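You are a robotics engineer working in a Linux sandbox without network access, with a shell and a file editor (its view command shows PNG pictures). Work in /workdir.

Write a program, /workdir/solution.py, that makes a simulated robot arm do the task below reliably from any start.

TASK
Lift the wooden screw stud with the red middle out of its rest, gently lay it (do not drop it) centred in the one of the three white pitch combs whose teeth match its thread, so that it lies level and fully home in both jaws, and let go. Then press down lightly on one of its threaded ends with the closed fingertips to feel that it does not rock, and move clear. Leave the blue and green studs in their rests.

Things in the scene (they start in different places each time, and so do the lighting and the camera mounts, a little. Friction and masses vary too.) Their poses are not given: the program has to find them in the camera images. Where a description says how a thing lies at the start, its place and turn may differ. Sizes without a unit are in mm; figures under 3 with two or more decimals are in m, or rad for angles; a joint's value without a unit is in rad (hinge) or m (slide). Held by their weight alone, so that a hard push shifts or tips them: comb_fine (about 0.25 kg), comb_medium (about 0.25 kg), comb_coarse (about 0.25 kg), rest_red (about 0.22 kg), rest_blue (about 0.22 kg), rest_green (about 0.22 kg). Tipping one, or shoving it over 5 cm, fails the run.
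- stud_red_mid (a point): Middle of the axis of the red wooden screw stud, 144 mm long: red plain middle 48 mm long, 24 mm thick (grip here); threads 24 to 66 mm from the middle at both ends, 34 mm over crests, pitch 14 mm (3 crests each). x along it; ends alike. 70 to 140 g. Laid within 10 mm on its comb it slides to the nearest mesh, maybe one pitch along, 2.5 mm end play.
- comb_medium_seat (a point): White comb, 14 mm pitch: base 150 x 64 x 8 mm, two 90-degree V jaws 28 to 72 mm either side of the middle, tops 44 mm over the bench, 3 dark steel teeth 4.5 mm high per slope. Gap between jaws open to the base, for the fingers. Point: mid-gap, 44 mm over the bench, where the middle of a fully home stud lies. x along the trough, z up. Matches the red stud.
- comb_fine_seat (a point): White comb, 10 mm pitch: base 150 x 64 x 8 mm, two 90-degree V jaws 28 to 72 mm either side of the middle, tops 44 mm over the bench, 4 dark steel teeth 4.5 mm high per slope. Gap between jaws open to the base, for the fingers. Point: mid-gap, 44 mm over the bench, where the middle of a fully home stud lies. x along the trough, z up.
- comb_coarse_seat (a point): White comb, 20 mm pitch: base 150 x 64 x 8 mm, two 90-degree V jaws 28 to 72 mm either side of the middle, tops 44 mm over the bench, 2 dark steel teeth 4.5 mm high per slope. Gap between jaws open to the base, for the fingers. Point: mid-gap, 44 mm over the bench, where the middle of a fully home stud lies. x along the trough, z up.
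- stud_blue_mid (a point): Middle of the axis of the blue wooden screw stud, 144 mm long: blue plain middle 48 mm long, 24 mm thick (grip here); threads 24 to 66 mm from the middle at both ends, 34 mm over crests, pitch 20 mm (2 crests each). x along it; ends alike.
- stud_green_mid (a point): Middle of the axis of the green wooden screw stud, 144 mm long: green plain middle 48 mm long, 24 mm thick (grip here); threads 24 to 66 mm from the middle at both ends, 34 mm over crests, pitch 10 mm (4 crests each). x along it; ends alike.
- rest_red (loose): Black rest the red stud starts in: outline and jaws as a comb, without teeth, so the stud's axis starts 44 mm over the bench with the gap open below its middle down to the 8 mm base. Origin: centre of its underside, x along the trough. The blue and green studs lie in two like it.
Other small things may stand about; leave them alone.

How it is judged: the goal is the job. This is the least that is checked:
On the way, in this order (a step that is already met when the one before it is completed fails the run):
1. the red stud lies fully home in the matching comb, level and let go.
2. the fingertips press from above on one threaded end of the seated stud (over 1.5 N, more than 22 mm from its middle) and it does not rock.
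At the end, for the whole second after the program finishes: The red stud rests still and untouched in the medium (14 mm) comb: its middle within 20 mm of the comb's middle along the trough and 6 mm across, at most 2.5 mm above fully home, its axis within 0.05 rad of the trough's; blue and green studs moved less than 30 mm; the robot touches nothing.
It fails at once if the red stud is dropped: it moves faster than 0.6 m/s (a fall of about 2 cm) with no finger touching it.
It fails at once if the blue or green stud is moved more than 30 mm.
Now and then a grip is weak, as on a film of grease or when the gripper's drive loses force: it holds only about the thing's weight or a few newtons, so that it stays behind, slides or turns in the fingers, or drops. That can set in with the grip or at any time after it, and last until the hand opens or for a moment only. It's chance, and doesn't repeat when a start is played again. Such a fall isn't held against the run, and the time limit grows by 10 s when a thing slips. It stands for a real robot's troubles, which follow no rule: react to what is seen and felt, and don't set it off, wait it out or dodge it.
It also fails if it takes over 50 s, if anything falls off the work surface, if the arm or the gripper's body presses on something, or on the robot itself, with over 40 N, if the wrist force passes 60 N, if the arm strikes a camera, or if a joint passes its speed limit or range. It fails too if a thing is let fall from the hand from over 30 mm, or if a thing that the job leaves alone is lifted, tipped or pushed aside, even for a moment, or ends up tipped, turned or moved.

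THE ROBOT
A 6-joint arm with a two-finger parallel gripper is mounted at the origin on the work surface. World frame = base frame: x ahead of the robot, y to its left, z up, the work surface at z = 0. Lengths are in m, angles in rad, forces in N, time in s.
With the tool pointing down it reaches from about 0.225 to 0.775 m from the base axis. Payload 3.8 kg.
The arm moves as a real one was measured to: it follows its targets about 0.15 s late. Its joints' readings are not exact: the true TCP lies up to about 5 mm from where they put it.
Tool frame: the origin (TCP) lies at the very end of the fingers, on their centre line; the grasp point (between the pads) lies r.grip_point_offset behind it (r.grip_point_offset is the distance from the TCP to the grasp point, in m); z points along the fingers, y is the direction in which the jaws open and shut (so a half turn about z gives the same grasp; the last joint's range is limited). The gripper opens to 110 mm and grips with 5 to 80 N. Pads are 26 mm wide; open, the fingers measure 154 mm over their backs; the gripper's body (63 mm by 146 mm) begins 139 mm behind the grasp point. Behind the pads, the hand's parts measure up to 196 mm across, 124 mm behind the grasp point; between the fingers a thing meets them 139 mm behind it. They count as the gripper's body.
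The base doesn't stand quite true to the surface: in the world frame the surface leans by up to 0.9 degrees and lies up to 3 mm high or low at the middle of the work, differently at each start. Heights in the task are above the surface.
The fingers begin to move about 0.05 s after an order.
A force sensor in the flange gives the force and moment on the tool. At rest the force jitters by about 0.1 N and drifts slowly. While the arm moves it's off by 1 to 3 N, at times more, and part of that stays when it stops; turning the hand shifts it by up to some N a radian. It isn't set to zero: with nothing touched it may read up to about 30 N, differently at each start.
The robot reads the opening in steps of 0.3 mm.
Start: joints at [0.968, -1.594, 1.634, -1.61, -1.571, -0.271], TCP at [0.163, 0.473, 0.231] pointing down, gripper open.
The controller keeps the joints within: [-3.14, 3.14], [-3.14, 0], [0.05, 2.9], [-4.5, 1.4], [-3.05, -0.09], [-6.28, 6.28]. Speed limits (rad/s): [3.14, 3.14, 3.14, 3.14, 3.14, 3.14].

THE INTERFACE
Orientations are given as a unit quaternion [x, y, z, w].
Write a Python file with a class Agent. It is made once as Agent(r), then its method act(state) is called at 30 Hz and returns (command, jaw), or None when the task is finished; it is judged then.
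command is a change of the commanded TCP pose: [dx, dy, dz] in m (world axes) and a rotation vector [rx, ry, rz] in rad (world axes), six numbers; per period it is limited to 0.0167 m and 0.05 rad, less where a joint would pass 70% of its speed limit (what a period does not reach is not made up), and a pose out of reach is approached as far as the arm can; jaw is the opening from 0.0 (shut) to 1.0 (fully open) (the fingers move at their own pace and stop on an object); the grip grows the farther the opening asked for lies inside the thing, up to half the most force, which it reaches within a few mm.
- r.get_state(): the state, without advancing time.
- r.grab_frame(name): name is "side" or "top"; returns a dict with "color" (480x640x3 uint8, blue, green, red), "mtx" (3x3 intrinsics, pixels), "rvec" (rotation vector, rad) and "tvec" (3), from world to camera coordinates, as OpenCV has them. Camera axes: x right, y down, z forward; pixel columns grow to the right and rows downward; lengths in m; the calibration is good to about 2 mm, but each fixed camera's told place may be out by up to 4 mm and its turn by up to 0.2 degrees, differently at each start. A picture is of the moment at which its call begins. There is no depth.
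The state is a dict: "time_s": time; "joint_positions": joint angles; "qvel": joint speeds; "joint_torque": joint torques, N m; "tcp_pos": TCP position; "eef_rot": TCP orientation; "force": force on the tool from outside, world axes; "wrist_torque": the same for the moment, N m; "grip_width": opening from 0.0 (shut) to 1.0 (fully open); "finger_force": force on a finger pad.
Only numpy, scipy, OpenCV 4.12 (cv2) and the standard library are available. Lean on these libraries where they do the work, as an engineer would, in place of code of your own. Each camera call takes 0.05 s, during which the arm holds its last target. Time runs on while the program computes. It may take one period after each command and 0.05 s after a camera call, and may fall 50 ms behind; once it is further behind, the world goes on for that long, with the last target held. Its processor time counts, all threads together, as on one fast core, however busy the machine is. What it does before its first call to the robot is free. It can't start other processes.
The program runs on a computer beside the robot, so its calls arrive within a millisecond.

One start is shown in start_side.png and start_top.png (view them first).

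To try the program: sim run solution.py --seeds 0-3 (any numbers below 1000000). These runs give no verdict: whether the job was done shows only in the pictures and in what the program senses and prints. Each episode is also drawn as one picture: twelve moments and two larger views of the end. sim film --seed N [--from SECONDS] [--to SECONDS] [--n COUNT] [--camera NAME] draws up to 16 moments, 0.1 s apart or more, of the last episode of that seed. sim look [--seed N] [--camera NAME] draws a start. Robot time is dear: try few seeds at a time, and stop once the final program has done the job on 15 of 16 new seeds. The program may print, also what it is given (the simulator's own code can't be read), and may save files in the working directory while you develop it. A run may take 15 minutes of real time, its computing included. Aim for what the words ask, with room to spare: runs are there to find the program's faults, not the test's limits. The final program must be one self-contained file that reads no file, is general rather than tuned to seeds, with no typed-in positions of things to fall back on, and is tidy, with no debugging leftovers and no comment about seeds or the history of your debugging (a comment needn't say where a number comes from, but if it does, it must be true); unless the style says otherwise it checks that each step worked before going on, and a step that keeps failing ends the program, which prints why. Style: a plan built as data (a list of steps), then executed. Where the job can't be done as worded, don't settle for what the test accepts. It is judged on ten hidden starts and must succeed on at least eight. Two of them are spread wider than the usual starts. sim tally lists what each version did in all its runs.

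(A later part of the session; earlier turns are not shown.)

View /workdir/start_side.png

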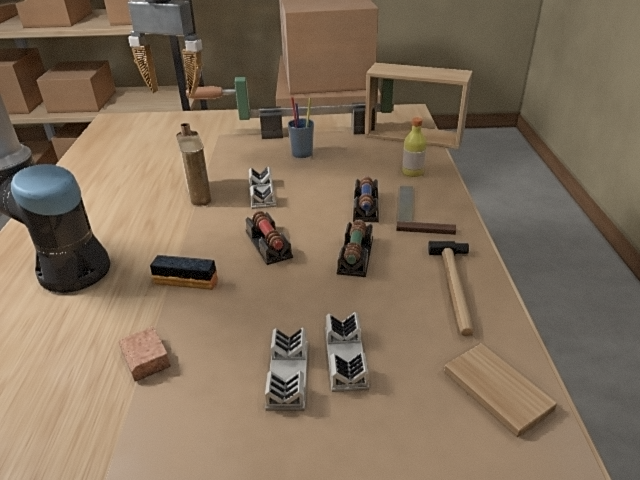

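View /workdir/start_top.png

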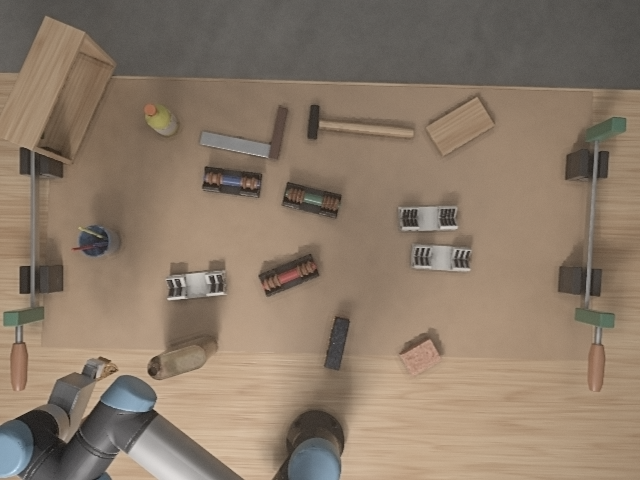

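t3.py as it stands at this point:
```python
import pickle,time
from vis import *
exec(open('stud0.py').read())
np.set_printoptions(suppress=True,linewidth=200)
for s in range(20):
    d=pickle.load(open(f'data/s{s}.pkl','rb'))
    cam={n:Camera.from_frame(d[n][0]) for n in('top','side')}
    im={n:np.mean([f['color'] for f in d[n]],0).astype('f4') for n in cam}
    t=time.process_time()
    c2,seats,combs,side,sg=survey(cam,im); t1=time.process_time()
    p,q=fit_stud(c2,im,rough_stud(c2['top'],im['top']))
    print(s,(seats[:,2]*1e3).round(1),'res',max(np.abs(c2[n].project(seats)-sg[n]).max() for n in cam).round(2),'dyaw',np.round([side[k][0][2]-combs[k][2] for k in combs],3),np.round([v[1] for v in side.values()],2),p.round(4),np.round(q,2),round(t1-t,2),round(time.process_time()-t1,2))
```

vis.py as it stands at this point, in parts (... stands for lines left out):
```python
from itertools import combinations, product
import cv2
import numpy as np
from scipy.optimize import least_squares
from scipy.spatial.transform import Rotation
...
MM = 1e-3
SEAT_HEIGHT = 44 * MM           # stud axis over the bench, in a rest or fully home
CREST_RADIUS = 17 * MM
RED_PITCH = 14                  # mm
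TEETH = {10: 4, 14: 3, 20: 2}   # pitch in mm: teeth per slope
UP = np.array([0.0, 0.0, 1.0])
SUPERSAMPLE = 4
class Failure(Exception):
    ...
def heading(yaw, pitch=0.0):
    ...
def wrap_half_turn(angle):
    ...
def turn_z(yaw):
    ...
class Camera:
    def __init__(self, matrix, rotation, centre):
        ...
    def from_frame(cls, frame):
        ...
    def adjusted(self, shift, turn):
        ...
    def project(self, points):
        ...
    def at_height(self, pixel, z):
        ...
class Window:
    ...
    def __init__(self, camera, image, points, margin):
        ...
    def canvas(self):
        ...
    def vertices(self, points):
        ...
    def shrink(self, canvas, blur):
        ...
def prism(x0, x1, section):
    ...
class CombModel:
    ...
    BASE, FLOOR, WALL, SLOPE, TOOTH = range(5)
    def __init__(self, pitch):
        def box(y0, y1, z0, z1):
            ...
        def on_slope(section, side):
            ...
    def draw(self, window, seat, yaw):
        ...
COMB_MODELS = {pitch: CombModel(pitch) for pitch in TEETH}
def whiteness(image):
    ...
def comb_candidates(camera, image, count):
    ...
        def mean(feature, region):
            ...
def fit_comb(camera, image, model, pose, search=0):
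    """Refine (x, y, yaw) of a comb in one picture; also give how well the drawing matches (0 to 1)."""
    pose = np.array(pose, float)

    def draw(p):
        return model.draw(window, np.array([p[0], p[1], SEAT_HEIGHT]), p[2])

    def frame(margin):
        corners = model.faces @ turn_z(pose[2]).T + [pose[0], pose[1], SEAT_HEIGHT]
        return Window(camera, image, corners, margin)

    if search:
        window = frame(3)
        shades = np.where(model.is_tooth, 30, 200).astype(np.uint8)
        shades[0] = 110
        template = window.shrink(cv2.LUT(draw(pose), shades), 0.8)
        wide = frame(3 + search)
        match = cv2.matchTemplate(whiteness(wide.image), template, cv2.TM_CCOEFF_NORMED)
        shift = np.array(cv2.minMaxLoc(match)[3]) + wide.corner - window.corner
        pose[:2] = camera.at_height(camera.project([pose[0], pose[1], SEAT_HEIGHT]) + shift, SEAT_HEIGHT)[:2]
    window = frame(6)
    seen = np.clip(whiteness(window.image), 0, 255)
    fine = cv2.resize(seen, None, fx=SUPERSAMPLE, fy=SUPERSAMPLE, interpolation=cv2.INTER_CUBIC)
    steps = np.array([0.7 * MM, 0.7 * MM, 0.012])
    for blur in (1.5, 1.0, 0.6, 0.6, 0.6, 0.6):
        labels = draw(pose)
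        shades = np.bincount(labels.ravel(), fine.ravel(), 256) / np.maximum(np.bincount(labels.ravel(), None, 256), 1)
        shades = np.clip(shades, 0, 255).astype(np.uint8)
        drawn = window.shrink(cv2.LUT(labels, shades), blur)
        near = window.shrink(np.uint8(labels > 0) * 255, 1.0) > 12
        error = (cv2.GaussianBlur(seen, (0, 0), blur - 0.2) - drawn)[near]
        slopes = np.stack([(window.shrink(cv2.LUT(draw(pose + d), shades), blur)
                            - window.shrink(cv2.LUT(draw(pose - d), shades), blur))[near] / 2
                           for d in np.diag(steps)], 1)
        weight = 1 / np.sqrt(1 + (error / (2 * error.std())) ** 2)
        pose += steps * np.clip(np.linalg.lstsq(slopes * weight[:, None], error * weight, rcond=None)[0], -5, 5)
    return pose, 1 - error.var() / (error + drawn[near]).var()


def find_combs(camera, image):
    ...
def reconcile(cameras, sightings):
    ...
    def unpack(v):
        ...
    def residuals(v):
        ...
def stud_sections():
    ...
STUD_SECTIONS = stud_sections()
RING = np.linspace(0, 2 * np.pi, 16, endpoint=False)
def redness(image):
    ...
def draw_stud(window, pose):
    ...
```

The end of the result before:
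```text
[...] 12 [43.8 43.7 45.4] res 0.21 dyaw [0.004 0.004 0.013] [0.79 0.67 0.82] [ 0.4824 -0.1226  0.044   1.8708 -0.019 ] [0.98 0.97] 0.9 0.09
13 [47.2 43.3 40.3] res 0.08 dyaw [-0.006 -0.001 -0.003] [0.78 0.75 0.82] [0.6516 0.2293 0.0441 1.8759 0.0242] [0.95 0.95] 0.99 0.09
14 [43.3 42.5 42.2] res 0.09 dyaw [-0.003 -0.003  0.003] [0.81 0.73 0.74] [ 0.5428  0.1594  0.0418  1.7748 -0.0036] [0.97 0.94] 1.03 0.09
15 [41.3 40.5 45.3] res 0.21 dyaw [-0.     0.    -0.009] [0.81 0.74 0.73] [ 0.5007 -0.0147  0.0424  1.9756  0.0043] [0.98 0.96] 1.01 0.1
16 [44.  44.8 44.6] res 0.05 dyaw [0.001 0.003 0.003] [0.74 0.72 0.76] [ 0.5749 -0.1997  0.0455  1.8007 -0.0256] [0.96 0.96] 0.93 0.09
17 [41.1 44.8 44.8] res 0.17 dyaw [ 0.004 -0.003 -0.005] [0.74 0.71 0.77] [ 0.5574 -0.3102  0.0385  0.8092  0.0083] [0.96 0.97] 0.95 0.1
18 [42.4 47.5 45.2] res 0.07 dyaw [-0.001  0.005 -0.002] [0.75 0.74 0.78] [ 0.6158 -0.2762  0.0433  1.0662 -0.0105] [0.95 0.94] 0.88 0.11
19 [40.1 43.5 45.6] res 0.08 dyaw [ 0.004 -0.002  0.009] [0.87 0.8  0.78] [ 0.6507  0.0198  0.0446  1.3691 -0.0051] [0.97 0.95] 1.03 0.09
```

```bash
cd /workdir; python3 - <<'E'
s=open('vis.py').read()
a=s.index("        shades = np.where(model.is_tooth"); b=s.index("        shift = np.array(cv2.minMaxLoc")
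s=s[:a]+'''        labels = draw(pose)
        template = window.shrink(np.uint8(~model.is_tooth[labels]) * 255, 0.8)
        mask = np.uint8(window.shrink(np.uint8(labels > 0) * 255, 0.8) > 200)
        wide = frame(3 + search)
        match = cv2.matchTemplate(whiteness(wide.image), template, cv2.TM_CCOEFF_NORMED, mask=mask)
'''+s[b:]
s=s.replace("cv2.minMaxLoc(match)","cv2.minMaxLoc(np.nan_to_num(match, posinf=0))")
open('vis.py','w').write(s)
E
python3 t3.py | cut -c1-100
cat vis.py stud0.py > exp.py; cat >> exp.py <<'E'
import pickle,os
class Agent:
    def __init__(s,r):
        s.r=r; s.g=s.run(); s.log=[]; s.pics={}; s.tag=''
    def act(s,st):
        s.st=st
        c=next(s.g,None)
        s.log.append((s.tag,st,s.p.copy(),s.jaw))
        if c is None: pickle.dump((s.log,s.pics),open('/workdir/data/e_%d.pkl'%int(1e4*s.comb[0]),'wb')); print(int(1e4*s.comb[0]))
        return c
    def look(s,k):
        s.pics[k]=({n:[s.r.grab_frame(n) for _ in range(1)] for n in('top','side')},s.st)
        return {n:s.pics[k][0][n][0]['color'].astype('f4') for n in('top','side')}
    def step(s,p,yaw):
        c=np.r_[p-s.p,0,0,yaw-s.yaw]; s.p=np.array(p); s.yaw=yaw; return c,s.jaw
    def move(s,p,yaw=None,v=.35):
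        yaw=s.yaw if yaw is None else s.yaw+wrap_half_turn(yaw-s.yaw)
        p0,y0=s.p.copy(),s.yaw; p=np.array(p)
        n=int(30*max(.4,1.6*np.linalg.norm(p-p0)/v,1.6*abs(yaw-y0)/1.2))
        for i in range(1,n+1):
            u=(1-np.cos(np.pi*i/n))/2
            yield s.step(p0+u*(p-p0),y0+u*(yaw-y0))
    def wait(s,t):
        for _ in range(int(t*30)): yield s.step(s.p,s.yaw)
    def down(s,zmin,F,v=.012):
        f0=np.mean([l[1]['force'] for l in s.log[-6:]],0)
        while s.p[2]>zmin and s.st['force'][2]-f0[2]<F: yield s.step(s.p-UP*v/30,s.yaw)
    def run(s):
        s.p=s.st['tcp_pos'].copy(); x=Rotation.from_quat(s.st['eef_rot']).as_matrix()[:,0]; s.yaw=np.arctan2(x[1],x[0]); s.jaw=.5
        im=s.look('0'); cam={n:Camera.from_frame(s.pics['0'][0][n][0]) for n in im}
        c2,seats,combs,side,sg=survey(cam,im); p,q=fit_stud(c2,im,rough_stud(c2['top'],im['top']))
        s.comb=seat=seats[1]; cy=combs[14][2]; print(p,seat,cy); off=.0189
        s.tag='go'; yield from s.move([*p[:2],.25],p[3]); yield from s.move(p[:3]+UP*.04); yield from s.wait(.4); s.look('pre')
        s.tag='desc'; yield from s.move(p[:3]-UP*off,v=.1); yield from s.wait(.4); s.look('at')
        s.tag='close'
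        for j in np.linspace(.5,.15,30): s.jaw=j; yield s.step(s.p,s.yaw)
        yield from s.wait(.5)
        s.tag='lift'; yield from s.move(s.p+UP*.065,v=.12); yield from s.wait(.4); s.look('lift')
        s.tag='carry'; yield from s.move(seat+UP*(.065-off),cy,v=.2); yield from s.move(seat+UP*(.025-off),v=.1); yield from s.wait(.5); s.look('hover')
        s.tag='lay'; yield from s.down(seat[2]-off-.01,5); yield from s.wait(.7); s.look('laid')
        s.tag='open'
        for j in np.linspace(.2,.45,20): s.jaw=j; yield s.step(s.p,s.yaw)
        yield from s.wait(.3); z=s.p.copy()
        s.tag='up'; yield from s.move(s.p+UP*.06); yield from s.wait(.3); s.look('up'); s.jaw=0
        yield from s.move(s.p+heading(cy)*.045); yield from s.move(s.p-UP*.012); yield from s.wait(.4)
        s.tag='press'; yield from s.down(z[2]+.025,4,.008); yield from s.wait(.7); s.look('press')
        s.tag='away'; yield from s.move(s.p+UP*.12); yield from s.move(s.p-[.1,0,-.05]);yield from s.wait(.4); s.look('end')
E
sim run exp.py --seeds 0,3; ls pics data
```

```text
0 [46.5 44.1 41.5] res 0.05 dyaw [0.003 0.003 0.006] [0.82 0.8  0.88] [ 0.4291 -0.3204  0.0423  1.20
1 [40.9 41.5 42.6] res 0.18 dyaw [-0.011  0.001 -0.003] [0.68 0.67 0.74] [ 0.5805 -0.1769  0.0417  1
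2 [43.4 45.1 43.9] res 0.1 dyaw [0.005 0.005 0.012] [0.84 0.79 0.84] [ 0.577   0.1392  0.0457  1.305
3 [42.8 41.8 44.4] res 0.18 dyaw [-0.003  0.006 -0.004] [0.76 0.76 0.8 ] [ 0.5073 -0.079   0.0413  1
4 [44.3 42.9 43.1] res 0.29 dyaw [-0.002  0.004  0.003] [0.83 0.79 0.81] [ 0.646   0.1786  0.0441  1
5 [44.5 44.8 41.1] res 0.32 dyaw [0.007 0.005 0.007] [0.8  0.71 0.81] [0.5851 0.2031 0.0503 1.987  0
6 [45.  46.1 45.2] res 0.19 dyaw [-0.006 -0.001 -0.005] [0.85 0.83 0.84] [0.6151 0.0886 0.0439 1.533
7 [41.8 47.4 44.1] res 0.11 dyaw [-0.    -0.    -0.002] [0.85 0.76 0.84] [ 0.6226 -0.3115  0.0429  1
8 [43.5 43.5 43.7] res 0.06 dyaw [ 0.001 -0.    -0.003] [0.84 0.81 0.8 ] [ 0.5185 -0.0826  0.044   1
9 [43.4 43.9 44.4] res 0.1 dyaw [-0.     0.     0.001] [0.78 0.76 0.81] [0.5867 0.0896 0.0443 1.8713
10 [47.  44.8 42.8] res 0.19 dyaw [0.005 0.004 0.002] [0.83 0.78 0.84] [0.6605 0.2707 0.0476 1.9336 
11 [44.3 44.3 43. ] res 0.1 dyaw [-0.004 -0.003  0.002] [0.81 0.75 0.81] [ 0.5577 -0.1325  0.0453  1
12 [43.9 43.7 45.3] res 0.21 dyaw [0.004 0.004 0.013] [0.79 0.67 0.82] [ 0.4824 -0.1224  0.0437  1.8
13 [47.2 43.3 40.3] res 0.08 dyaw [-0.006 -0.001 -0.003] [0.78 0.75 0.82] [0.6516 0.2293 0.0441 1.87
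14 [43.3 42.5 42.2] res 0.09 dyaw [-0.003 -0.003  0.003] [0.81 0.73 0.74] [ 0.5428  0.1594  0.0418  
15 [41.6 40.9 44.2] res 0.27 dyaw [-0.    0.   -0.01] [0.81 0.74 0.7 ] [ 0.5002 -0.0145  0.0426  1.9
16 [44.  44.8 44.6] res 0.05 dyaw [0.001 0.003 0.003] [0.74 0.72 0.76] [ 0.5749 -0.1997  0.0455  1.8
17 [41.2 44.6 44.8] res 0.15 dyaw [ 0.005 -0.004 -0.005] [0.74 0.7  0.77] [ 0.5575 -0.3104  0.0385  
18 [42.4 47.4 45.2] res 0.08 dyaw [-0.001  0.005 -0.001] [0.75 0.74 0.79] [ 0.6158 -0.2762  0.0435  
19 [40.1 43.5 45.6] res 0.08 dyaw [ 0.004 -0.002  0.009] [0.87 0.8  0.78] [ 0.6507  0.0198  0.0446  
seed 0: ran (24.62 s, 0.56 s of it while the program computed)
  peaks (forces smoothed over 0.04 s; joint_speed as a share of its limit): {'wrist_N': 17.09, 'joint_speed': 0.37}
  printed:
    [ 0.42909487 -0.32046025  0.04238809  1.20186454  0.001459  ] [ 0.60840937 -0.0321022   0.0440701 ] 1.6805899702755525
    6084
seed 3: ran (24.63 s, 0.53 s of it while the program computed)
  peaks (forces smoothed over 0.04 s; joint_speed as a share of its limit): {'wrist_N': 19.45, 'joint_speed': 0.31}
  printed:
    [ 0.50732217 -0.0791048   0.04168462  1.4095737  -0.0159576 ] [0.47510741 0.31268826 0.04182086] 1.4009304868194528
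    4751
seed 0 drawn, picture: /workdir/pics/film_24_0.png
seed 3 drawn, picture: /workdir/pics/film_24_3.png
2 run
data:
e_4751.pkl
e_6084.pkl
s0.pkl
s1.pkl
s10.pkl
s11.pkl
s12.pkl
s13.pkl
s14.pkl
s15.pkl
s16.pkl
s17.pkl
s18.pkl
s19.pkl
s2.pkl
s3.pkl
s4.pkl
s5.pkl
s6.pkl
s7.pkl
s8.pkl
s9.pkl

pics:
film_24_0.png
film_24_3.png
look_1.png
look_2.png
```

View /workdir/pics/film_24_0.png

```bash
cd /workdir; cat > a.py <<'E'
import pickle,sys
from vis import *
np.set_printoptions(suppress=True,linewidth=200,precision=2)
rows=[]
for k in(6084,4751):
    log,pics=pickle.load(open(f'data/e_{k}.pkl','rb'))
    f0=log[0][1]['force'];t0=log[0][1]['wrist_torque']
    for i,(tag,st,p,j) in enumerate(log):
        if k==6084 and i%(3 if tag in('close','lay','press','open') else 10)==0 or k!=6084 and i%3==0 and tag in('close','lay','press'): print(tag,round(st['time_s'],2),(st['tcp_pos']-p)*1e3,round(st['tcp_pos'][2]*1e3,1),st['force']-f0,(st['wrist_torque']-t0).round(3),round(st['grip_width']*110,1),round(st['finger_force'],1))
    for n in('top','side'):
        r=[]
        for t in('at','lift','hover','up','press','end'):
            f,st=pics[t]; f=f[n][0]; c=Camera.from_frame(f); pos=pics['press' if t=='end' else t][1]['tcp_pos'].copy(); pos[2]=.06
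            u=c.project(pos); r.append(cv2.resize(cv2.getRectSubPix(f['color'],(110,130),tuple(u.round())),None,fx=3,fy=3,interpolation=2))
        rows.append(np.hstack(r))
cv2.imwrite('z1.png',np.vstack(rows))
E
python3 a.py
```

View /workdir/z1.png

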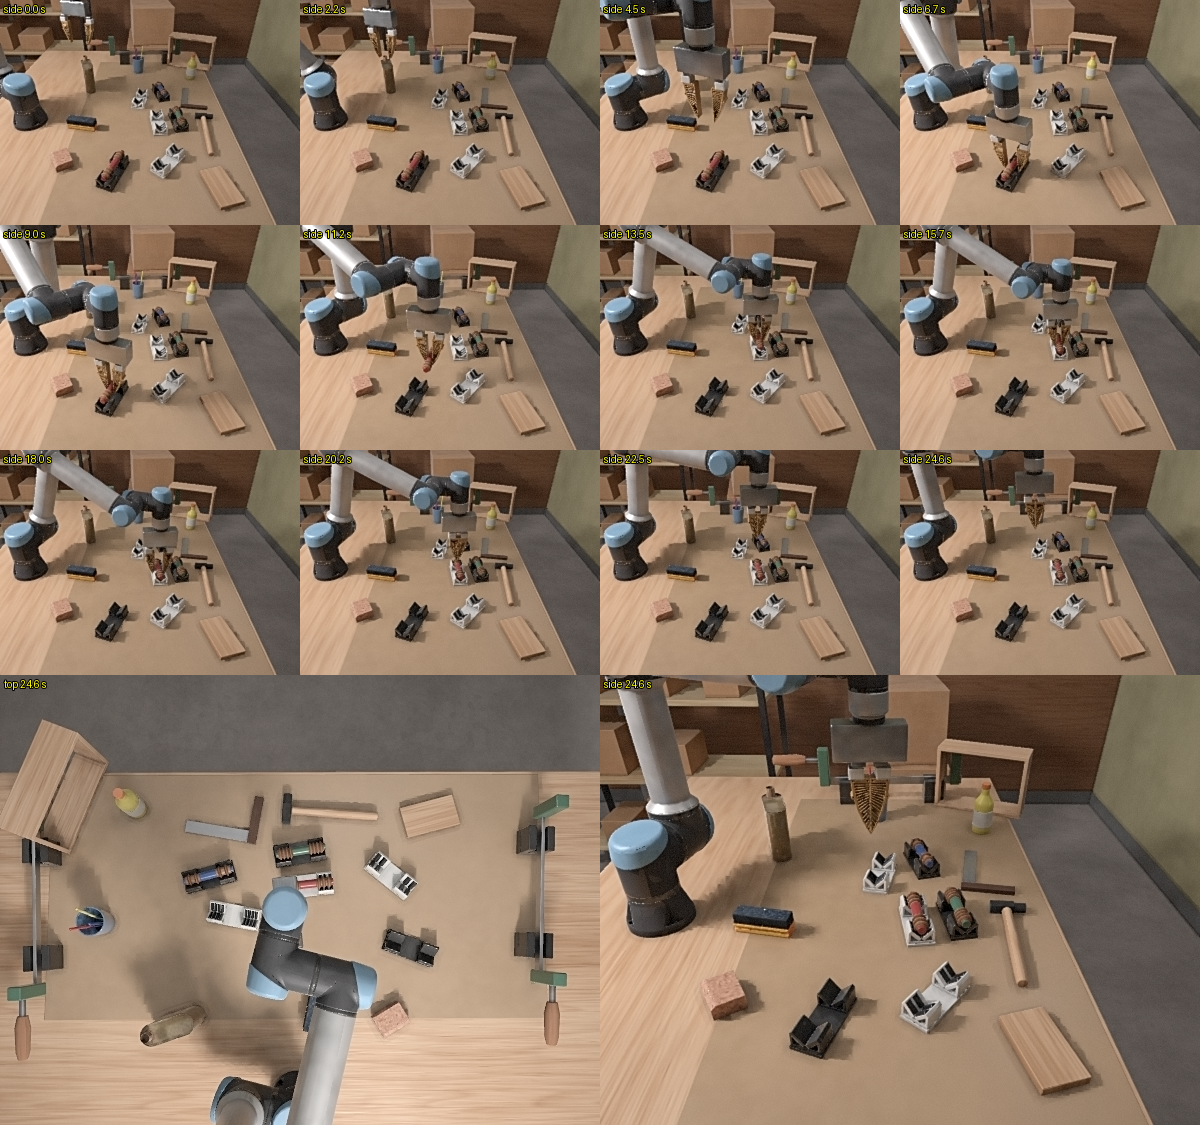

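```text
go 0.0 [-0.05  0.15 -0.  ] 231.1 [0. 0. 0.] [0. 0. 0.] 109.9 0.0
go 0.99 [-4.03 11.95 -0.35] 231.2 [ 0.03  1.01 -0.39] [0.07 0.01 0.  ] 55.8 0.0
go 1.32 [-8.66 26.19 -0.58] 232.1 [-0.95  0.74 -0.3 ] [0.08 0.04 0.01] 55.0 0.0
go 1.66 [-12.48  38.43  -0.73] 233.6 [0.05 0.86 0.22] [ 0.07  0.01 -0.01] 55.0 0.0
go 1.99 [-15.23  47.74  -0.87] 235.7 [-0.02  0.99 -0.08] [ 0.05 -0.01  0.  ] 55.0 0.0
go 2.33 [-16.83  53.63  -1.08] 237.9 [-0.03  1.19  0.27] [ 0.03  0.02 -0.01] 55.0 0.0
go 2.66 [-17.29  55.78  -1.26] 240.3 [-0.03  0.43 -0.18] [-0.02 -0.02  0.01] 55.0 0.0
go 2.99 [-16.71  53.57  -1.09] 243.0 [-0.28 -1.12 -0.01] [-0.04 -0.   -0.02] 55.0 0.0
go 3.33 [-14.97  46.97  -0.81] 245.5 [ 1.09 -1.08 -0.48] [-0.07 -0.01 -0.  ] 55.0 0.0
go 3.66 [-11.96  36.79  -0.61] 247.6 [-0.44 -0.49 -0.69] [-0.08 -0.04  0.01] 55.0 0.0
go 3.99 [-7.88 23.91 -0.45] 248.9 [-0.15  0.83  0.63] [-0.09 -0.01  0.01] 55.0 0.0
go 4.33 [-3.12  9.31 -0.26] 249.7 [-0.6  -0.05 -0.41] [-0.1  -0.01 -0.01] 55.0 0.0
go 4.66 [ 0.12 -0.03 32.13] 243.6 [ 0.26 -0.37  1.82] [-0.03 -0.01  0.  ] 55.0 0.0
go 4.99 [ 0.62 -0.75 52.17] 155.0 [1.35 0.04 0.11] [-0.04 -0.01  0.01] 55.0 0.0
go 5.33 [-0.18  0.2   2.97] 85.4 [ 0.08  0.32 -1.72] [-0.02  0.   -0.01] 55.0 0.0
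desc 5.76 [ 0.   -0.01  1.64] 82.4 [ 0.14 -0.05  0.09] [-0.03 -0.01 -0.  ] 55.0 0.0
desc 6.09 [ 0.09 -0.11 14.59] 70.8 [0.43 0.43 0.03] [-0.05  0.01  0.01] 55.0 0.0
desc 6.42 [ 0.02 -0.03 12.69] 40.7 [-0.75  0.01 -0.57] [-0.04  0.   -0.  ] 55.0 0.0
desc 6.76 [-0.06  0.07  0.66] 24.1 [-0.15  0.28  0.05] [-0.02  0.01 -0.01] 55.0 0.0
close 7.16 [ 0. -0.  0.] 23.5 [-0.19  0.52  0.08] [-0.02  0.    0.  ] 55.0 0.0
close 7.26 [ 0. -0.  0.] 23.5 [-0.41  0.29  0.02] [-0.03 -0.   -0.01] 53.8 0.0
close 7.36 [ 0.    0.01 -0.  ] 23.5 [-0.11  0.3  -0.16] [-0.04  0.    0.  ] 50.2 0.0
close 7.46 [ 0.   -0.01  0.  ] 23.5 [-0.41  0.43  0.22] [-0.03 -0.01 -0.01] 46.3 0.0
close 7.56 [ 0.   -0.01  0.  ] 23.5 [-0.1   0.24  0.01] [-0.03  0.    0.01] 42.1 0.0
close 7.66 [-0.   -0.   -0.01] 23.5 [-0.18  0.65 -0.  ] [-0.02 -0.01 -0.01] 38.2 0.0
close 7.76 [ 0.    0.01 -0.01] 23.5 [-0.14  0.55 -0.15] [-0.03  0.    0.  ] 34.3 0.0
close 7.86 [ 0.05 -0.02  0.01] 23.5 [ 1.22 -0.14  0.38] [-0.18 -0.41  0.  ] 30.2 0.6
close 7.96 [ 0.09 -0.04  0.05] 23.5 [ 0.71 -0.03  0.06] [-0.12 -0.31  0.  ] 26.3 0.4
close 8.06 [ 0.06 -0.03  0.04] 23.5 [ 0.61  0.15 -0.08] [-0.11 -0.18  0.01] 22.4 6.0
close 8.16 [ 0.05 -0.03  0.03] 23.5 [0.38 0.24 0.22] [-0.08 -0.11  0.03] 20.9 40.0
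close 8.26 [ 0.06 -0.03  0.04] 23.5 [0.72 0.29 0.3 ] [-0.08 -0.12  0.02] 20.9 22.6
close 8.36 [ 0.06 -0.03  0.04] 23.5 [0.36 0.12 0.17] [-0.06 -0.12  0.01] 21.2 16.7
close 8.46 [ 0.05 -0.03  0.04] 23.5 [0.51 0.4  0.21] [-0.08 -0.12  0.02] 21.2 16.6
close 8.56 [ 0.05 -0.03  0.04] 23.5 [0.56 0.4  0.36] [-0.07 -0.11  0.03] 21.2 16.6
lift 8.86 [ -0.15   0.18 -11.15] 26.4 [-0.14  0.13 -2.25] [-0.02 -0.02 -0.  ] 21.2 16.6
lift 9.19 [ -0.01   0.01 -18.75] 55.7 [ 0.19 -1.03 -1.26] [-0.07 -0.01 -0.  ] 21.2 16.6
lift 9.53 [ 0.08 -0.08 -3.4 ] 85.1 [ 0.3   0.11 -1.04] [-0.03 -0.04  0.01] 21.2 16.6
lift 9.86 [-0.04  0.05 -0.13] 88.4 [-0.37 -0.31 -1.4 ] [-0.06 -0.   -0.01] 21.2 16.6
carry 10.29 [-4.74 -7.48 -0.15] 88.4 [-0.13 -0.81 -1.14] [-0.11  0.02  0.  ] 21.2 16.6
carry 10.62 [-10.74 -17.24  -0.2 ] 88.5 [ 0.07 -0.83 -0.83] [-0.1   0.04 -0.02] 21.2 16.6
carry 10.96 [-15.15 -24.5   -0.24] 88.8 [ 0.28 -0.14 -1.64] [-0.08  0.04  0.01] 21.2 16.6
carry 11.29 [-17.32 -28.14  -0.25] 89.1 [-1.92 -0.58 -1.19] [-0.1   0.05 -0.01] 21.2 16.6
carry 11.62 [-16.96 -27.59  -0.24] 89.4 [-2.09 -0.51 -0.46] [-0.06  0.06 -0.01] 21.2 16.6
carry 11.96 [-14.1  -22.9   -0.21] 89.7 [-0.95 -0.14 -1.7 ] [-0.06  0.07 -0.01] 21.2 16.6
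carry 12.29 [ -9.17 -14.76  -0.18] 89.9 [-2.24  0.52 -1.45] [-0.05  0.06 -0.02] 21.2 16.6
carry 12.62 [-2.86 -4.46 -0.15] 90.0 [-2.59  0.29 -1.24] [-0.04  0.09 -0.03] 21.2 16.6
carry 12.96 [-0.01 -0.06 13.07] 84.9 [-2.25 -0.3   0.06] [-0.11  0.1  -0.01] 21.2 16.6
carry 13.29 [-0.13  0.03  7.24] 57.4 [-2.52 -0.18 -1.88] [-0.12  0.1  -0.01] 21.2 16.6
carry 13.62 [-0.1   0.03 -0.03] 50.1 [-2.88  0.08 -1.08] [-0.1   0.09 -0.01] 21.2 16.6
lay 13.96 [-0.08  0.02  0.69] 50.1 [-3.04  0.19 -0.62] [-0.1   0.11 -0.02] 21.2 16.6
lay 14.06 [-0.05  0.02  1.57] 49.7 [-2.78  0.49 -0.75] [-0.09  0.12 -0.02] 21.2 16.6
lay 14.16 [-0.06  0.02  1.84] 48.8 [-2.58  0.31 -0.88] [-0.1   0.11 -0.01] 21.2 16.6
lay 14.26 [-0.08  0.03  1.9 ] 47.7 [-2.79  0.01 -1.07] [-0.12  0.09 -0.01] 21.2 16.6
lay 14.36 [-0.08  0.02  1.92] 46.5 [-2.73 -0.06 -1.11] [-0.12  0.1  -0.01] 21.2 16.6
lay 14.46 [-0.08  0.02  1.92] 45.3 [-2.46 -0.33 -1.07] [-0.11  0.09 -0.01] 21.2 16.6
lay 14.56 [-0.08  0.02  1.92] 44.1 [-2.68 -0.37 -0.82] [-0.13  0.11 -0.01] 21.2 16.6
lay 14.66 [-0.08  0.02  1.92] 42.9 [-2.84 -0.08 -1.3 ] [-0.1   0.11 -0.02] 21.2 16.6
lay 14.76 [-0.08  0.02  1.93] 41.7 [-2.51 -0.01 -1.24] [-0.12  0.11 -0.01] 21.2 16.6
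lay 14.86 [-0.08  0.02  1.92] 40.5 [-2.75 -0.2  -1.13] [-0.12  0.1  -0.03] 21.2 16.6
lay 14.96 [-0.08  0.02  1.92] 39.3 [-2.62  0.23 -0.87] [-0.11  0.09  0.  ] 21.2 16.6
lay 15.06 [-0.08  0.02  1.92] 38.1 [-2.7   0.35 -0.86] [-0.12  0.12 -0.01] 21.2 16.6
lay 15.16 [-0.08  0.03  1.92] 36.9 [-3.04  0.04 -1.04] [-0.12  0.1  -0.  ] 21.2 16.6
lay 15.26 [-0.08  0.02  1.93] 35.7 [-2.8  -0.15 -0.9 ] [-0.11  0.1  -0.03] 21.2 16.6
lay 15.36 [-0.09  0.02  1.92] 34.5 [-2.43 -0.35 -1.16] [-0.11  0.1  -0.02] 21.2 16.6
lay 15.46 [-0.08  0.02  1.92] 33.3 [-2.45  0.21 -0.73] [-0.12  0.12 -0.02] 21.2 16.6
lay 15.56 [-0.08  0.03  1.92] 32.1 [-2.73 -0.66 -0.97] [-0.12  0.08 -0.03] 21.2 16.6
lay 15.66 [-0.08  0.02  1.92] 30.9 [-1.75 -0.1  -1.55] [-0.11  0.08 -0.01] 21.2 16.6
lay 15.76 [-0.09  0.02  1.92] 29.7 [-1.69  0.26 -0.97] [-0.12  0.08 -0.04] 21.2 16.6
lay 15.86 [-0.08  0.02  1.92] 28.5 [-2.66  0.2  -1.13] [-0.1   0.11 -0.01] 21.2 16.6
lay 15.96 [0.04 0.02 2.01] 27.4 [-1.48  0.63  0.59] [-0.06 -0.22  0.01] 21.2 16.6
lay 16.06 [ 0.15 -0.    2.13] 26.3 [-1.48  0.16  0.91] [-0.08 -0.12  0.01] 21.2 16.6
lay 16.16 [ 0.2  -0.03  2.22] 25.2 [-2.1   0.44  1.67] [-0.08 -0.01  0.03] 21.2 16.6
lay 16.26 [ 0.19 -0.02  2.23] 24.0 [-2.03  0.19  1.94] [-0.1  -0.03  0.03] 21.2 16.6
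lay 16.36 [ 0.19 -0.04  2.23] 22.8 [-2.2  -0.01  2.03] [-0.1  -0.    0.02] 21.2 16.6
lay 16.46 [ 0.19 -0.04  2.23] 21.6 [-2.08 -0.15  1.97] [-0.1  -0.01  0.04] 21.2 16.6
lay 16.56 [ 0.18 -0.03  2.22] 20.4 [-2.11  0.04  1.67] [-0.12 -0.01  0.02] 21.2 16.6
lay 16.66 [ 0.31 -0.07  1.64] 19.4 [-4.98  0.91 10.18] [0.11 0.86 0.06] 20.0 40.0
lay 16.76 [ 0.54 -0.13  1.35] 19.1 [-6.84  1.49 15.34] [0.21 1.42 0.02] 20.0 40.0
lay 16.86 [ 0.66 -0.15  1.31] 19.1 [-6.86  1.2  16.23] [0.22 1.49 0.02] 20.0 40.0
lay 16.96 [ 0.69 -0.16  1.29] 19.1 [-6.98  1.21 16.31] [0.23 1.49 0.  ] 20.0 40.0
lay 17.06 [ 0.7  -0.16  1.3 ] 19.1 [-6.88  1.37 16.53] [0.22 1.5  0.01] 20.0 40.0
lay 17.16 [ 0.7  -0.17  1.3 ] 19.1 [-7.04  1.14 16.47] [0.22 1.5  0.01] 20.0 40.0
lay 17.26 [ 0.7  -0.16  1.29] 19.1 [-6.83  1.29 16.57] [0.23 1.5  0.02] 20.0 40.0
open 17.46 [ 0.7  -0.16  1.29] 19.1 [-6.97  1.34 16.36] [0.21 1.5  0.02] 20.0 40.0
open 17.56 [ 0.62 -0.16  1.04] 18.8 [-2.8  -0.01  2.64] [-0.15  0.13 -0.01] 23.3 1.6
open 17.66 [ 0.03 -0.    0.13] 17.9 [-2.98  0.22 -0.46] [-0.13  0.13 -0.02] 27.2 0.0
open 17.76 [ 0.   -0.    0.02] 17.8 [-2.94  0.16 -0.16] [-0.12  0.12 -0.01] 31.7 0.0
open 17.86 [ 0. -0.  0.] 17.8 [-2.76  0.35 -0.6 ] [-0.12  0.13 -0.01] 35.8 0.0
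open 17.96 [ 0. -0. -0.] 17.8 [-2.74  0.   -0.59] [-0.1   0.12 -0.02] 40.3 0.0
open 18.06 [ 0. -0. -0.] 17.8 [-2.77  0.03 -0.63] [-0.11  0.13  0.  ] 44.5 0.0
open 18.16 [ 0. -0. -0.] 17.8 [-2.88  0.13 -0.17] [-0.11  0.11 -0.03] 48.4 0.0
open 18.26 [ 0. -0. -0.] 17.8 [-2.79  0.11 -0.19] [-0.11  0.14 -0.  ] 49.3 0.0
open 18.36 [ 0.   -0.01 -0.  ] 17.8 [-2.88  0.28 -0.27] [-0.11  0.11 -0.02] 49.6 0.0
up 18.49 [ -0.13   0.03 -14.57] 18.2 [-2.61  0.18 -1.1 ] [-0.1   0.1  -0.02] 49.6 0.0
up 18.82 [  0.49  -0.12 -11.59] 66.2 [-2.74  1.42  1.47] [-0.12  0.1   0.  ] 49.6 0.0
up 19.26 [ 0.73 -6.5  -0.03] 77.7 [-2.47 -0.09 -0.38] [-0.17  0.09  0.  ] 47.8 0.0
up 19.59 [  1.48 -12.53   0.2 ] 77.8 [-2.63  1.35 -0.49] [0.04 0.13 0.  ] 0.6 0.0
up 19.93 [ 0.07 -0.13  5.71] 71.7 [-2.55 -0.17  0.5 ] [-0.08  0.11 -0.01] 0.6 0.0
up 20.26 [-0.02 -0.    0.08] 65.9 [-2.35  0.42  0.26] [-0.1   0.1  -0.02] 0.6 0.0
press 20.46 [0.01 0.   0.8 ] 65.8 [-2.47  0.17  0.25] [-0.09  0.11 -0.02] 0.6 0.0
press 20.56 [ 0.03 -0.    1.22] 65.4 [-2.29  0.1   0.42] [-0.1   0.1  -0.01] 0.6 0.1
press 20.66 [ 0.04 -0.01  1.36] 64.7 [-2.3   0.16  0.5 ] [-0.09  0.11 -0.02] 0.6 0.4
press 20.76 [ 0.08 -0.    1.45] 64.0 [-2.34  0.22  1.64] [-0.07  0.14 -0.01] 0.6 0.8
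press 20.86 [ 0.14 -0.07  1.54] 63.3 [-2.52 -0.52  2.84] [-0.24  0.16 -0.  ] 0.6 1.2
press 20.96 [ 0.21 -0.09  1.65] 62.6 [-2.72 -0.15  4.13] [-0.18  0.23 -0.01] 0.6 1.8
press 21.06 [ 0.3  -0.09  1.01] 62.0 [-3.26 -0.23  5.83] [-0.1   0.32 -0.02] 0.6 2.6
press 21.16 [ 0.35 -0.08  0.71] 61.7 [-3.3  -0.05  6.65] [-0.07  0.37 -0.01] 0.6 2.9
press 21.26 [ 0.38 -0.09  0.65] 61.6 [-3.33  0.02  7.07] [-0.1   0.39 -0.01] 0.6 3.0
press 21.36 [ 0.39 -0.09  0.63] 61.6 [-3.36  0.23  7.2 ] [-0.07  0.4  -0.02] 0.6 3.0
press 21.46 [ 0.39 -0.09  0.63] 61.6 [-3.41  0.48  6.96] [-0.07  0.41 -0.02] 0.6 3.0
press 21.56 [ 0.39 -0.09  0.62] 61.6 [-3.41  0.24  7.35] [-0.09  0.4  -0.01] 0.6 3.0
press 21.66 [ 0.39 -0.09  0.62] 61.6 [-3.48  0.26  7.12] [-0.06  0.4  -0.02] 0.6 3.0
away 22.02 [ -0.43   0.06 -46.12] 74.8 [-2.98  0.37 -2.26] [-0.12  0.1  -0.02] 0.6 0.0
away 22.36 [  5.24  -0.17 -16.68] 166.4 [-2.93  1.3   2.22] [-0.09  0.11 -0.02] 0.6 0.0
away 22.69 [ 44.68  -0.22 -22.3 ] 203.9 [-2.3  -0.2   0.84] [-0.11  0.06 -0.01] 0.6 0.0
away 23.02 [ 1.7  -0.02 -0.34] 230.6 [-3.21 -0.08  0.14] [-0.13  0.18 -0.01] 0.6 0.0
close 6.33 [-0. -0.  0.] 22.8 [-0.26  0.07 -0.43] [-0.02 -0.   -0.01] 55.0 0.0
close 6.43 [0. 0. 0.] 22.8 [-0.18  0.21 -0.26] [-0.02 -0.02 -0.02] 53.8 0.0
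close 6.53 [-0. -0. -0.] 22.8 [-0.38  0.24  0.01] [-0.01 -0.02 -0.02] 50.2 0.0
close 6.63 [0. 0. 0.] 22.8 [ 0.04  0.44 -0.31] [-0.03 -0.02 -0.02] 46.3 0.0
close 6.73 [0. 0. 0.] 22.8 [ 0.02  0.28 -0.37] [-0.02 -0.   -0.01] 42.1 0.0
close 6.83 [ 0.01 -0.01  0.  ] 22.8 [-0.46  0.34 -0.04] [-0.02 -0.01 -0.  ] 38.2 0.0
close 6.93 [0.01 0.   0.  ] 22.8 [-0.05  0.38 -0.03] [ 0.   -0.01  0.  ] 34.3 0.0
close 7.03 [ 0. -0.  0.] 22.8 [-0.36  0.19 -0.48] [-0.03 -0.01  0.  ] 30.2 0.0
close 7.13 [ 0.11 -0.03  0.06] 22.8 [ 0.78 -0.11 -0.55] [-0.07 -0.32 -0.01] 26.3 0.5
close 7.23 [ 0.08 -0.03  0.05] 22.8 [ 0.62 -0.24 -0.29] [-0.07 -0.23 -0.02] 22.4 5.9
close 7.33 [ 0.08 -0.03  0.04] 22.8 [ 0.27 -0.06 -0.42] [-0.03 -0.17 -0.05] 20.9 40.0
close 7.43 [ 0.08 -0.03  0.04] 22.8 [ 0.5   0.2  -0.49] [-0.06 -0.2  -0.05] 20.9 40.0
close 7.53 [ 0.08 -0.03  0.04] 22.8 [ 0.36 -0.   -0.53] [-0.04 -0.2  -0.05] 20.9 40.0
close 7.63 [ 0.08 -0.03  0.04] 22.8 [ 0.75 -0.04 -0.59] [-0.04 -0.19 -0.05] 20.9 40.0
close 7.73 [ 0.08 -0.03  0.04] 22.8 [ 0.51 -0.16 -0.29] [-0.06 -0.19 -0.03] 20.9 40.0
lay 13.43 [-0.1  -0.04  0.29] 47.8 [ 0.13 -0.07 -1.89] [ 0.01 -0.02 -0.02] 20.9 40.0
lay 13.63 [-0.06 -0.03  1.36] 47.7 [-0.13  0.29 -1.55] [ 0.   -0.02 -0.01] 20.9 40.0
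lay 13.73 [-0.07 -0.03  1.78] 46.9 [-0.44 -0.3  -1.37] [ 0.   -0.02 -0.  ] 20.9 40.0
lay 13.83 [-0.07 -0.03  1.9 ] 45.8 [-0.    0.04 -1.17] [ 0.   -0.01 -0.01] 20.9 40.0
lay 13.93 [-0.08 -0.03  1.92] 44.6 [-0.44  0.04 -1.39] [-0.   -0.01 -0.01] 20.9 40.0
lay 14.03 [-0.09 -0.03  1.92] 43.4 [-0.69  0.16 -1.29] [ 0.   -0.01 -0.01] 20.9 40.0
lay 14.13 [-0.09 -0.03  1.92] 42.2 [-0.61  0.28 -1.62] [-0.01 -0.04 -0.01] 20.9 40.0
lay 14.23 [-0.09 -0.03  1.92] 41.0 [-0.06  0.09 -1.72] [ 0.   -0.02 -0.01] 20.9 40.0
lay 14.33 [-0.09 -0.04  1.92] 39.8 [-0.25  0.29 -1.31] [-0.   -0.01  0.01] 20.9 40.0
lay 14.43 [-0.09 -0.04  1.92] 38.6 [ 0.27  0.02 -1.43] [-0.01 -0.02  0.01] 20.9 40.0
lay 14.53 [-0.09 -0.04  1.92] 37.4 [-0.57  0.13 -1.57] [0.01 0.   0.  ] 20.9 40.0
lay 14.63 [-0.09 -0.03  1.92] 36.2 [-0.77 -0.09 -1.7 ] [ 0.02 -0.01  0.  ] 20.9 40.0
lay 14.73 [-0.09 -0.04  1.92] 35.0 [-0.72  0.35 -1.36] [ 0.01 -0.01 -0.01] 20.9 40.0
lay 14.83 [-0.09 -0.03  1.92] 33.8 [-0.9  -0.36 -1.51] [-0.   -0.01 -0.01] 20.9 40.0
lay 14.93 [-0.09 -0.03  1.92] 32.6 [-0.55 -0.19 -1.4 ] [ 0.01 -0.01 -0.02] 20.9 40.0
lay 15.03 [-0.09 -0.04  1.92] 31.4 [-0.64 -0.33 -2.02] [-0.01 -0.01 -0.01] 20.9 40.0
lay 15.13 [-0.09 -0.04  1.92] 30.2 [-0.38 -0.04 -1.48] [-0.   -0.02 -0.  ] 20.9 40.0
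lay 15.23 [-0.09 -0.03  1.92] 29.0 [-0.56 -0.52 -1.53] [ 0.   -0.02 -0.01] 20.9 40.0
lay 15.33 [-0.09 -0.03  1.92] 27.8 [-0.08 -0.03 -1.62] [-0.01 -0.02 -0.01] 20.9 40.0
lay 15.43 [-0.1   0.03  1.94] 26.7 [-0.31  0.25 -0.92] [0.22 0.07 0.02] 20.9 40.0
lay 15.53 [-0.09  0.07  1.97] 25.5 [ 0.02  0.12 -1.12] [ 0.22 -0.01  0.03] 20.9 40.0
lay 15.63 [0.03 0.11 2.06] 24.4 [0.59 0.8  1.22] [ 0.31 -0.15  0.03] 20.9 40.0
lay 15.73 [0.26 0.29 1.36] 23.7 [-3.46 -0.35 12.66] [-0.    1.26  0.04] 20.9 40.0
lay 15.83 [0.34 0.37 1.18] 23.5 [-5.47 -1.35 17.05] [-0.3   1.96  0.03] 20.9 40.0
lay 15.93 [0.36 0.38 1.14] 23.5 [-6.44 -1.43 18.24] [-0.38  2.12  0.04] 20.9 40.0
lay 16.03 [0.36 0.39 1.14] 23.5 [-6.41 -1.39 18.14] [-0.39  2.12  0.02] 20.9 40.0
lay 16.13 [0.36 0.39 1.13] 23.5 [-6.06 -1.51 18.23] [-0.4   2.14  0.04] 20.9 40.0
lay 16.23 [0.36 0.39 1.13] 23.5 [-6.09 -1.59 18.28] [-0.38  2.15  0.04] 20.9 40.0
lay 16.33 [0.37 0.39 1.13] 23.5 [-6.28 -1.54 18.26] [-0.38  2.16  0.05] 20.9 40.0
press 19.43 [-0.   -0.    0.28] 70.3 [-0.31 -0.44  0.18] [ 0.   -0.   -0.01] 0.6 0.0
press 19.53 [0.02 0.01 0.99] 70.2 [-0.39 -0.39  0.35] [-0.   -0.01 -0.01] 0.6 0.0
press 19.63 [0.01 0.   1.27] 69.7 [-0.12 -0.28  0.  ] [ 0.01 -0.01 -0.01] 0.6 0.0
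press 19.73 [0.01 0.   1.34] 69.0 [-0.15 -0.11  0.2 ] [-0.01  0.   -0.02] 0.6 0.0
press 19.83 [0.   0.   1.35] 68.2 [ 0.16 -0.21 -0.03] [ 0.01 -0.02  0.  ] 0.6 0.0
press 19.93 [-0.   -0.    1.35] 67.4 [-0.39  0.37  0.29] [-0.   -0.02 -0.02] 0.6 0.0
press 20.03 [-0.   -0.    1.36] 66.6 [-0.35  0.32  0.19] [ 0.01 -0.    0.  ] 0.6 0.0
press 20.13 [ 0.   -0.    1.36] 65.8 [-0.28  0.01 -0.19] [-0.    0.01  0.  ] 0.6 0.0
press 20.23 [-0.   -0.    1.35] 65.0 [-0.56  0.02  0.05] [-0.   -0.02 -0.  ] 0.6 0.0
press 20.33 [ 0.   -0.    1.36] 64.2 [-0.89  0.06 -0.1 ] [ 0.01 -0.01 -0.01] 0.6 0.0
press 20.43 [-0.   -0.    1.36] 63.4 [-0.54 -0.02 -0.2 ] [-0.  0. -0.] 0.6 0.0
press 20.53 [ 0.   -0.    1.36] 62.6 [-0.4   0.09 -0.37] [ 0.01  0.   -0.01] 0.6 0.0
press 20.63 [-0.   -0.    1.36] 61.8 [-0.14 -0.04 -0.57] [ 0.01 -0.02 -0.01] 0.6 0.0
press 20.73 [-0.   -0.    1.36] 61.0 [-0.78 -0.18  0.05] [-0.    0.02 -0.02] 0.6 0.1
press 20.83 [0.04 0.01 1.41] 60.3 [-0.41 -0.18  0.65] [-0.01  0.01 -0.01] 0.6 0.5
press 20.93 [0.12 0.05 1.54] 59.6 [-0.17 -0.23  2.95] [-0.04  0.09  0.  ] 0.6 1.4
press 21.03 [0.23 0.11 1.19] 59.0 [-0.53 -0.06  5.39] [-0.11  0.2  -0.01] 0.6 2.6
press 21.13 [0.32 0.15 0.81] 58.6 [-1.1  -0.36  7.3 ] [-0.15  0.35 -0.02] 0.6 3.6
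press 21.23 [0.36 0.17 0.72] 58.5 [-1.19 -0.46  7.63] [-0.18  0.4  -0.01] 0.6 3.8
press 21.33 [0.38 0.17 0.7 ] 58.5 [-1.45 -0.79  7.77] [-0.21  0.4  -0.01] 0.6 3.8
press 21.43 [0.38 0.17 0.69] 58.5 [-1.36 -0.43  7.79] [-0.18  0.42 -0.01] 0.6 3.8
press 21.53 [0.38 0.17 0.69] 58.5 [-1.48 -0.68  7.75] [-0.22  0.4  -0.01] 0.6 3.8
press 21.63 [0.38 0.18 0.7 ] 58.5 [-1.65 -0.46  7.88] [-0.21  0.41 -0.02] 0.6 3.8
```

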